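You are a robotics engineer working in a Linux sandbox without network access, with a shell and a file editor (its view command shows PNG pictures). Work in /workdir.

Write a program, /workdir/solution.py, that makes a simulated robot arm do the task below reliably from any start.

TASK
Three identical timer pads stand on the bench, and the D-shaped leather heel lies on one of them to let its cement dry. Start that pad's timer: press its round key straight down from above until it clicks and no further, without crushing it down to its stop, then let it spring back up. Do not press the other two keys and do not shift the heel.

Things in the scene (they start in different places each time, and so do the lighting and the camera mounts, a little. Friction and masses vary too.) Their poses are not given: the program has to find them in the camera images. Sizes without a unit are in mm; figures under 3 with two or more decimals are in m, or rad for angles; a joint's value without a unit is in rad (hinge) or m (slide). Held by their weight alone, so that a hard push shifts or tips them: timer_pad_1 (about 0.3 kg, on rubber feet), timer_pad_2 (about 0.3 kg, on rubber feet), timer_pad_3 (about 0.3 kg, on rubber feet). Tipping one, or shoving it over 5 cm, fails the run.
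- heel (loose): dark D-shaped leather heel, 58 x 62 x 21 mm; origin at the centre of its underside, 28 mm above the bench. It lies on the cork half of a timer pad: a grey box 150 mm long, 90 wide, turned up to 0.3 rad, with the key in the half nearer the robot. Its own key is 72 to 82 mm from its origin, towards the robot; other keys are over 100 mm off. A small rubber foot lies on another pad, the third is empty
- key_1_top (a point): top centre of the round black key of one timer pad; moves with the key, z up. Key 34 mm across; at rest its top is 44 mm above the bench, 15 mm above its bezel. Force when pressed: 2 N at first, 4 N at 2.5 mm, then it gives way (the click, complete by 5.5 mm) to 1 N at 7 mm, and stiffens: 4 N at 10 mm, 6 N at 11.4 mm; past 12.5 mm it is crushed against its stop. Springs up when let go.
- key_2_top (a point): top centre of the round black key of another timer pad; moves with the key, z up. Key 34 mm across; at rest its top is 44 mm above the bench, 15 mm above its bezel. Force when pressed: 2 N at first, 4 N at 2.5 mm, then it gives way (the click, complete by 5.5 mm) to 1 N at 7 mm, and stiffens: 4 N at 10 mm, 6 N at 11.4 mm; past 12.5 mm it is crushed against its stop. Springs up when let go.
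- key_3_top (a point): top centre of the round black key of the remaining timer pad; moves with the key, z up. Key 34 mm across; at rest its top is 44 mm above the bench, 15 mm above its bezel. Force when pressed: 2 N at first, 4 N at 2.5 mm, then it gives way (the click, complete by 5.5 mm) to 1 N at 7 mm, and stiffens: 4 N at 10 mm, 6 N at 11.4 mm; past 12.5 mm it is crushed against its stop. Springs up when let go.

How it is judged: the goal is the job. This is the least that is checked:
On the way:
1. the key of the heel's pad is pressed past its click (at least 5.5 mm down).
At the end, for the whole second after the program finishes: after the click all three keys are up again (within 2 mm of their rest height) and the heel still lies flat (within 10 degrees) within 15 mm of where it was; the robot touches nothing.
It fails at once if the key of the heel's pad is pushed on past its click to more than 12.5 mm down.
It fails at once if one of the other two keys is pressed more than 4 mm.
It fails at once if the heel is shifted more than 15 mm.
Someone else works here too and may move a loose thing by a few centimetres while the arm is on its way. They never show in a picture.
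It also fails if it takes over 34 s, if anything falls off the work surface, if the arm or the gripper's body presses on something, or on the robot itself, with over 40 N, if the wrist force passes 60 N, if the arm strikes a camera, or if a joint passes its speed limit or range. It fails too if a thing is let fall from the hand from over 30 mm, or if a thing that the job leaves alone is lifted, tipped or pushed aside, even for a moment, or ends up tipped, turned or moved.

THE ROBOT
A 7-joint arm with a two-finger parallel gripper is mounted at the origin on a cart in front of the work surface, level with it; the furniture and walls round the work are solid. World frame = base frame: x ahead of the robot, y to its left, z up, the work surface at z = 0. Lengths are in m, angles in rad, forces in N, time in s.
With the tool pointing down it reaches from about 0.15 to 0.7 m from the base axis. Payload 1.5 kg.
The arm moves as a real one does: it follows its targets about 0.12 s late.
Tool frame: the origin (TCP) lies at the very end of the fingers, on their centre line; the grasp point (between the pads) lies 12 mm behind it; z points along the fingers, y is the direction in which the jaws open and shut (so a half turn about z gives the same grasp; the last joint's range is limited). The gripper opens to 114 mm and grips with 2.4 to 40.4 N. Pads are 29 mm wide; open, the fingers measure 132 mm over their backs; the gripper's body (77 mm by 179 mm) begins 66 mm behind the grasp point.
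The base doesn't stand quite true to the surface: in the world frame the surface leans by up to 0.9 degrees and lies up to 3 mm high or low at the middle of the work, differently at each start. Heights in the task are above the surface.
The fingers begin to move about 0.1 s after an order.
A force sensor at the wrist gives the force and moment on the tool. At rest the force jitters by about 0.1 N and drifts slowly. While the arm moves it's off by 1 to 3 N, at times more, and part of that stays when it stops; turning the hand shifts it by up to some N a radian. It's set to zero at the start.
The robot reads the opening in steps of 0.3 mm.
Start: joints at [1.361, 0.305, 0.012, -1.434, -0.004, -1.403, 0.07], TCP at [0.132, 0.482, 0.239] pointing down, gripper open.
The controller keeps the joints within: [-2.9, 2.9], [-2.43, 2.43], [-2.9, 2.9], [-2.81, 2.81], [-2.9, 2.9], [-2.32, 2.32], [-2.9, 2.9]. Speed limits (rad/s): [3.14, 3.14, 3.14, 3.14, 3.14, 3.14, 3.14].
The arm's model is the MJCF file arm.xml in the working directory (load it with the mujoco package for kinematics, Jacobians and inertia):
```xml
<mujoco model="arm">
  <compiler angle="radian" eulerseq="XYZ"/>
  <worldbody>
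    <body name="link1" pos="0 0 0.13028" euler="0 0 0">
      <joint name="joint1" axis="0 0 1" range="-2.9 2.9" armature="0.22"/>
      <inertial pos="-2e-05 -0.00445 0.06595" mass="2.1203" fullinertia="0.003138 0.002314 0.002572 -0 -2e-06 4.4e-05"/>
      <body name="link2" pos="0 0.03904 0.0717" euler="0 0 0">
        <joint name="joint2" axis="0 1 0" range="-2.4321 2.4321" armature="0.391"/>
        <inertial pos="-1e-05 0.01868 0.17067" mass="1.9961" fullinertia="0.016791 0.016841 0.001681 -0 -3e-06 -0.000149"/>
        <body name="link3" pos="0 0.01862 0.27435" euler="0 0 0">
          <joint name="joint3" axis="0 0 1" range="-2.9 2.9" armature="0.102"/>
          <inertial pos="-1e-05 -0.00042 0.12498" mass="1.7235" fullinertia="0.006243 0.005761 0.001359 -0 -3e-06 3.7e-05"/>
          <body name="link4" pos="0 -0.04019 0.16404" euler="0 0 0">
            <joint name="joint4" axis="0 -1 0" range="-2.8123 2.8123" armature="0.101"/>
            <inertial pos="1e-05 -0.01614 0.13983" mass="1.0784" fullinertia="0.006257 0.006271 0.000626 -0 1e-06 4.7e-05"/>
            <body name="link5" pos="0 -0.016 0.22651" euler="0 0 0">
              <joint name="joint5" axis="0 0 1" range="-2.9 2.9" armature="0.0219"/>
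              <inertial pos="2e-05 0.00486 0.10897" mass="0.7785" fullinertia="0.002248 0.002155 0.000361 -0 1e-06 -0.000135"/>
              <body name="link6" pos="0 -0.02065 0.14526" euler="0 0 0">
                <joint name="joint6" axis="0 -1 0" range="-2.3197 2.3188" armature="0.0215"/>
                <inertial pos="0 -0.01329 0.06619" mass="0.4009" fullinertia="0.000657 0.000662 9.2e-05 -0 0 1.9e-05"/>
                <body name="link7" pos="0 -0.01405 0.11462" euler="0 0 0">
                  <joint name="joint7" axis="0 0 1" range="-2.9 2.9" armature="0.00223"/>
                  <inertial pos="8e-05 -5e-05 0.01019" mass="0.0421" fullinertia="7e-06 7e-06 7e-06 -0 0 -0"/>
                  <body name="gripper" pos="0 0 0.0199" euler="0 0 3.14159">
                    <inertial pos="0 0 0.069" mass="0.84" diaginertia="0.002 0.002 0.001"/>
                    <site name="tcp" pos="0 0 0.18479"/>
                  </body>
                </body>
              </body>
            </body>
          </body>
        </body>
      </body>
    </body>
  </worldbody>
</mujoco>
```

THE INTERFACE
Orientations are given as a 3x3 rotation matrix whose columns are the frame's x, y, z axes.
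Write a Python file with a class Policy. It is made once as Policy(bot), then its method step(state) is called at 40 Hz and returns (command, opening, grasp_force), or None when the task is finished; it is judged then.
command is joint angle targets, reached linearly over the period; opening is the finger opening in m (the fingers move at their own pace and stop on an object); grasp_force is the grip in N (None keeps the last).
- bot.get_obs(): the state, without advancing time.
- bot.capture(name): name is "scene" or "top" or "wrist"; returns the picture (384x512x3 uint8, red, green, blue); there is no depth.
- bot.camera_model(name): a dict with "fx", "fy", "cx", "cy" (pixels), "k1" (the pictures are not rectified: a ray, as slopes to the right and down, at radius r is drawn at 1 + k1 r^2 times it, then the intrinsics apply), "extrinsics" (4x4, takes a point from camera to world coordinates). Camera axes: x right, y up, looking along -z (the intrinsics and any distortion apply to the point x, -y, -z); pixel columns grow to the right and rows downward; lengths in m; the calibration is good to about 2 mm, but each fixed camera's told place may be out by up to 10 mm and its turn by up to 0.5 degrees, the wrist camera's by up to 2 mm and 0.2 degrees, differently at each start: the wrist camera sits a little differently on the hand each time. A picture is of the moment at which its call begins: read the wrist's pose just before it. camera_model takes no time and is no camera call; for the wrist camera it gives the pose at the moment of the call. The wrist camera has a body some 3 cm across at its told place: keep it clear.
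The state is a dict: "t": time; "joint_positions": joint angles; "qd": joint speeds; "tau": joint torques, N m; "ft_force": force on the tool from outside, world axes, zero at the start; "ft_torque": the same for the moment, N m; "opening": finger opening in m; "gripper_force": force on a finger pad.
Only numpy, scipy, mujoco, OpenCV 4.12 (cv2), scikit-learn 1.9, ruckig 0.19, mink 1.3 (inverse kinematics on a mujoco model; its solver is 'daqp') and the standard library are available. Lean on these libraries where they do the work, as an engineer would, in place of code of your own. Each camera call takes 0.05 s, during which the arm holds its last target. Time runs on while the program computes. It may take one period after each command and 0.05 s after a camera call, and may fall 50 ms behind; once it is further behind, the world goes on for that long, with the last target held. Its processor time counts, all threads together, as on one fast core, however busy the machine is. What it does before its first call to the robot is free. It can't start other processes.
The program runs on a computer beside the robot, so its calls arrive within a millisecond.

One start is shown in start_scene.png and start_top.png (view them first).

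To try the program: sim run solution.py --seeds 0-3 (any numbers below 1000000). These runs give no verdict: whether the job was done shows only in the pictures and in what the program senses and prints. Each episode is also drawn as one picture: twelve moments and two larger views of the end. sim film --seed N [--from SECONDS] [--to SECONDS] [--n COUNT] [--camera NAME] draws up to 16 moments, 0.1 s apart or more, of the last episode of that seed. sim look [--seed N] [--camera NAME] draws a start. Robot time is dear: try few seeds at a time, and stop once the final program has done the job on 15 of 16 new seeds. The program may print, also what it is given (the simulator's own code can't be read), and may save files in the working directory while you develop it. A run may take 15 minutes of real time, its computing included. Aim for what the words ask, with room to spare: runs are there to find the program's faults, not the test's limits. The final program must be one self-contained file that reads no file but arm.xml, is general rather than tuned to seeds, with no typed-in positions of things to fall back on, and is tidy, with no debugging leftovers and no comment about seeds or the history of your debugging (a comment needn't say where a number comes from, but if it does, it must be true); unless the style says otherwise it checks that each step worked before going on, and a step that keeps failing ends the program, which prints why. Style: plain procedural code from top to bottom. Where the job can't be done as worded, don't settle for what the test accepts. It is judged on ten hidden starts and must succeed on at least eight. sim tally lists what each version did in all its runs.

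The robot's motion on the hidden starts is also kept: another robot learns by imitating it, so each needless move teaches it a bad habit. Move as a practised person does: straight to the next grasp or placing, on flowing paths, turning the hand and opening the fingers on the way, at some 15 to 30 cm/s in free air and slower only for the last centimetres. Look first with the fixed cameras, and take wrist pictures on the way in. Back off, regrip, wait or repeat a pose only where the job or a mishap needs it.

View /workdir/start_scene.png

View /workdir/start_top.png

```bash
cd /workdir; ls -la; sim --help; sim run --help; sim look --help; nproc
```

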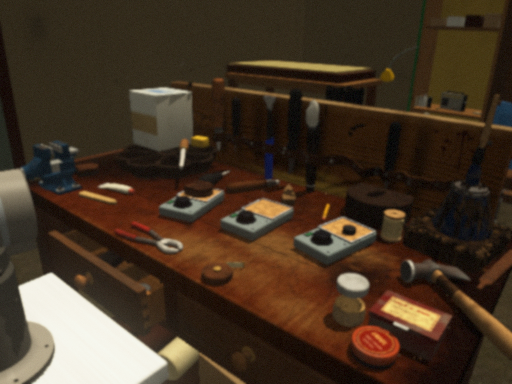

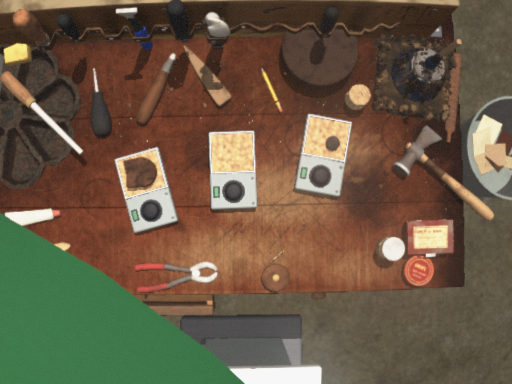

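```text
total 636
drwxr-xr-x  3 agent agent   4096 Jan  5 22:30 .
drwxr-xr-x 23 root  root    4096 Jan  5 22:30 ..
-rw-r--r--  1 agent agent   2403 Jan  1  1970 arm.xml
drwxr-xr-x  2 agent agent   4096 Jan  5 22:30 pics
-rw-r--r--  1 agent agent 317786 Jan  1  1970 start_scene.png
-rw-r--r--  1 agent agent 311569 Jan  1  1970 start_top.png
usage: sim [-h] {run,look,film,tally} ...

positional arguments:
  {run,look,film,tally}

options:
  -h, --help            show this help message and exit
usage: sim run [-h] [--seeds SEEDS] [--film] program

positional arguments:
  program

options:
  -h, --help     show this help message and exit
  --seeds SEEDS
  --film
usage: sim look [-h] [--seed SEED] [--camera CAMERA]

options:
  -h, --help       show this help message and exit
  --seed SEED
  --camera CAMERA
4
```

```bash
cd /workdir; ls pics; sim tally; for s in 1 2 3 4 5 6; do sim look --seed $s --camera top; done; sim look --seed 1 --camera wrist; ls pics
```

```text
no runs yet
picture: /workdir/pics/look_1.png
picture: /workdir/pics/look_2.png
picture: /workdir/pics/look_3.png
picture: /workdir/pics/look_4.png
picture: /workdir/pics/look_5.png
picture: /workdir/pics/look_6.png
picture: /workdir/pics/look_7.png
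look_1.png
look_2.png
look_3.png
look_4.png
look_5.png
look_6.png
look_7.png
```

```bash
cd /workdir; python3 -c "
import cv2,numpy as np
I=[cv2.imread(f'pics/look_{i}.png') for i in range(1,8)]
print([i.shape for i in I])
I=[cv2.resize(i,(512,384)) for i in I]
cv2.imwrite('m.png',np.vstack([np.hstack(I[:3]),np.hstack(I[3:6])]))"
```

View /workdir/m.png

View /workdir/pics/look_7.png

```text
[(384, 512, 3), (384, 512, 3), (384, 512, 3), (384, 512, 3), (384, 512, 3), (384, 512, 3), (384, 512, 3)]
```

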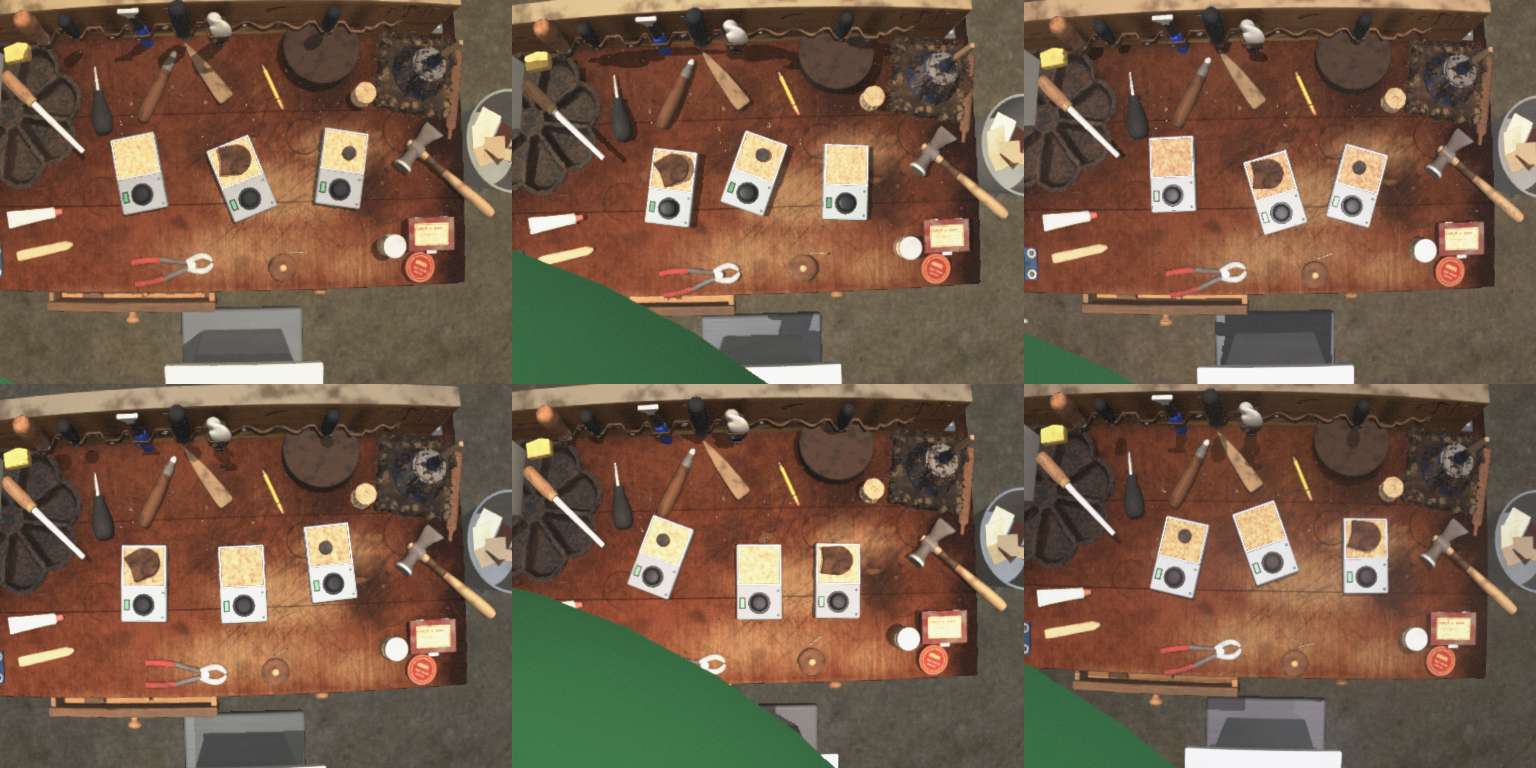

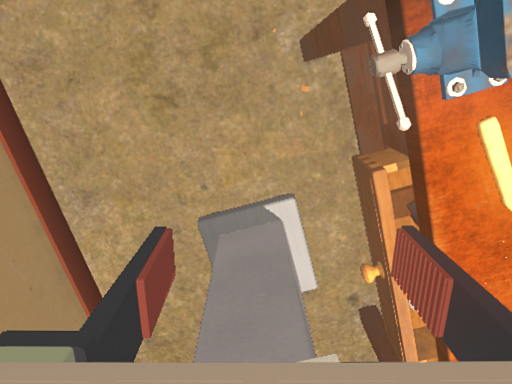

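```bash
cd /workdir; mkdir -p data; cat > probe.py <<'E'
import numpy as np, pickle, time, mujoco
np.set_printoptions(precision=4,suppress=True)
class Policy:
    def __init__(s,bot): s.bot=bot
    def step(s,st):
        d={n:(s.bot.camera_model(n),s.bot.capture(n)) for n in ('top','scene','wrist')}
        for n in d: print(n,d[n][0])
        print(st)
        m=mujoco.MjModel.from_xml_path('arm.xml');D=mujoco.MjData(m);D.qpos[:]=st['joint_positions'];mujoco.mj_kinematics(m,D)
        T=np.eye(4);T[:3,:3]=D.site_xmat[0].reshape(3,3);T[:3,3]=D.site_xpos[0]
        print(T);print(np.linalg.inv(T)@np.array(d['wrist'][0]['extrinsics']))
        pickle.dump(d,open(f'data/p_{time.time_ns()}.pk','wb'))
        return None
E
sim run probe.py --seeds 0-1; ls data; for s in 1 2 3 4 5 6; do sim look --seed $s --camera scene; done
```

```text
seed 0: ran (1.45 s)
  peaks (forces smoothed over 0.04 s; joint_speed as a share of its limit): {'wrist_N': 0.05, 'joint_speed': 0.0}
  printed:
    top {'fx': 704.3780084309201, 'fy': 704.3780084309201, 'cx': 243.47387761576573, 'cy': 185.6606721398505, 'k1': -0.38075581487175353, 'extrinsics': array([[-0.0002,  0.9984, -0.057 ,  0.4609],
           [-1.    , -0.0006, -0.0071,  0.0088],
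           [-0.0071,  0.057 ,  0.9983,  1.3899],
           [ 0.    ,  0.    ,  0.    ,  1.    ]])}
    scene {'fx': 409.66960161960895, 'fy': 409.66960161960895, 'cx': 250.08709025275232, 'cy': 202.60409673568088, 'k1': -0.0518974405744836, 'extrinsics': array([[ 0.6137,  0.3285, -0.7179, -0.0891],
           [-0.7885,  0.2089, -0.5785, -0.4984],
           [-0.0401,  0.9211,  0.3872,  0.3993],
           [ 0.    ,  0.    ,  0.    ,  1.    ]])}
    wrist {'fx': 350.04899807021206, 'fy': 350.04899807021206, 'cx': 254.05058377216884, 'cy': 186.92111703158676, 'k1': -0.010763040310489656, 'extrinsics': array([[ 0.9656,  0.2461,  0.0842,  0.1354],
           [-0.26  ,  0.921 ,  0.2902,  0.5684],
           [-0.0061, -0.3021,  0.9533,  0.4004],
           [ 0.    ,  0.    ,  0.    ,  1.    ]])}
    {'t': 0.0, 'joint_positions': array([ 1.3626,  0.3049,  0.0146, -1.4388,  0.0012, -1.4029,  0.0687]), 'qd': array([-0.0001, -0.0007, -0.0003, -0.0004, -0.0011, -0.0017, -0.0044]), 'tau': array([ -0.1079, -20.1232,  -0.5793,   8.2801,  -0.4198,  -0.3173,
             0.0106]), 'ft_force': array([0., 0., 0.]), 'ft_torque': array([-0.0017, -0.0011, -0.0025]), 'gripper_force': 0.0, 'opening': 0.11418}
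    [[ 0.26    0.9656 -0.0064  0.1283]
     [ 0.9656 -0.2601 -0.0038  0.4813]
     [-0.0053 -0.0052 -1.      0.2365]
     [ 0.      0.      0.      1.    ]]
    [[ 0.0001  0.9549  0.297   0.085 ]
     [ 1.     -0.0003  0.0008 -0.0166]
     [ 0.0009  0.297  -0.9549 -0.1644]
     [ 0.      0.      0.      1.    ]]
seed 1: ran (1.45 s)
  peaks (forces smoothed over 0.04 s; joint_speed as a share of its limit): {'wrist_N': 0.27, 'joint_speed': 0.0}
  printed:
    top {'fx': 704.3780084309201, 'fy': 704.3780084309201, 'cx': 243.47387761576573, 'cy': 185.6606721398505, 'k1': -0.38075581487175353, 'extrinsics': array([[-0.0191,  0.9996, -0.0206,  0.4725],
           [-0.9998, -0.019 ,  0.0048,  0.0124],
           [ 0.0044,  0.0207,  0.9998,  1.3801],
           [ 0.    ,  0.    ,  0.    ,  1.    ]])}
    scene {'fx': 409.66960161960895, 'fy': 409.66960161960895, 'cx': 250.08709025275232, 'cy': 202.60409673568088, 'k1': -0.0518974405744836, 'extrinsics': array([[ 0.6192,  0.3208, -0.7167, -0.0663],
           [-0.7851,  0.2391, -0.5713, -0.4752],
           [-0.0119,  0.9165,  0.3999,  0.4071],
           [ 0.    ,  0.    ,  0.    ,  1.    ]])}
    wrist {'fx': 350.04899807021206, 'fy': 350.04899807021206, 'cx': 254.05058377216884, 'cy': 186.92111703158676, 'k1': -0.010763040310489656, 'extrinsics': array([[ 0.9664,  0.2438,  0.0811,  0.1354],
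           [-0.2569,  0.9225,  0.288 ,  0.5688],
           [-0.0046, -0.2992,  0.9542,  0.4007],
           [ 0.    ,  0.    ,  0.    ,  1.    ]])}
    {'t': 0.0, 'joint_positions': array([ 1.363 ,  0.3049,  0.0147, -1.4388, -0.0003, -1.4   ,  0.0661]), 'qd': array([ 0.0004, -0.0003,  0.0015,  0.0002,  0.    , -0.0012,  0.0023]), 'tau': array([ -0.2301, -19.8893,  -0.6058,   8.313 ,  -0.3446,  -0.0091,
             0.01  ]), 'ft_force': array([0., 0., 0.]), 'ft_torque': array([ 0.0025, -0.0057,  0.0017]), 'gripper_force': 0.0, 'opening': 0.11418}
    [[ 0.2569  0.9664 -0.0044  0.1287]
     [ 0.9664 -0.2569 -0.0012  0.4822]
     [-0.0023 -0.004  -1.      0.2365]
     [ 0.      0.      0.      1.    ]]
    [[-0.      0.9549  0.297   0.085 ]
     [ 1.     -0.0002  0.0006 -0.0165]
     [ 0.0006  0.297  -0.9549 -0.1644]
     [ 0.      0.      0.      1.    ]]
2 run
p_1799188605709710236.pk
p_1799188606602559953.pk
picture: /workdir/pics/look_8.png
picture: /workdir/pics/look_9.png
picture: /workdir/pics/look_10.png
picture: /workdir/pics/look_11.png
picture: /workdir/pics/look_12.png
picture: /workdir/pics/look_13.png
```

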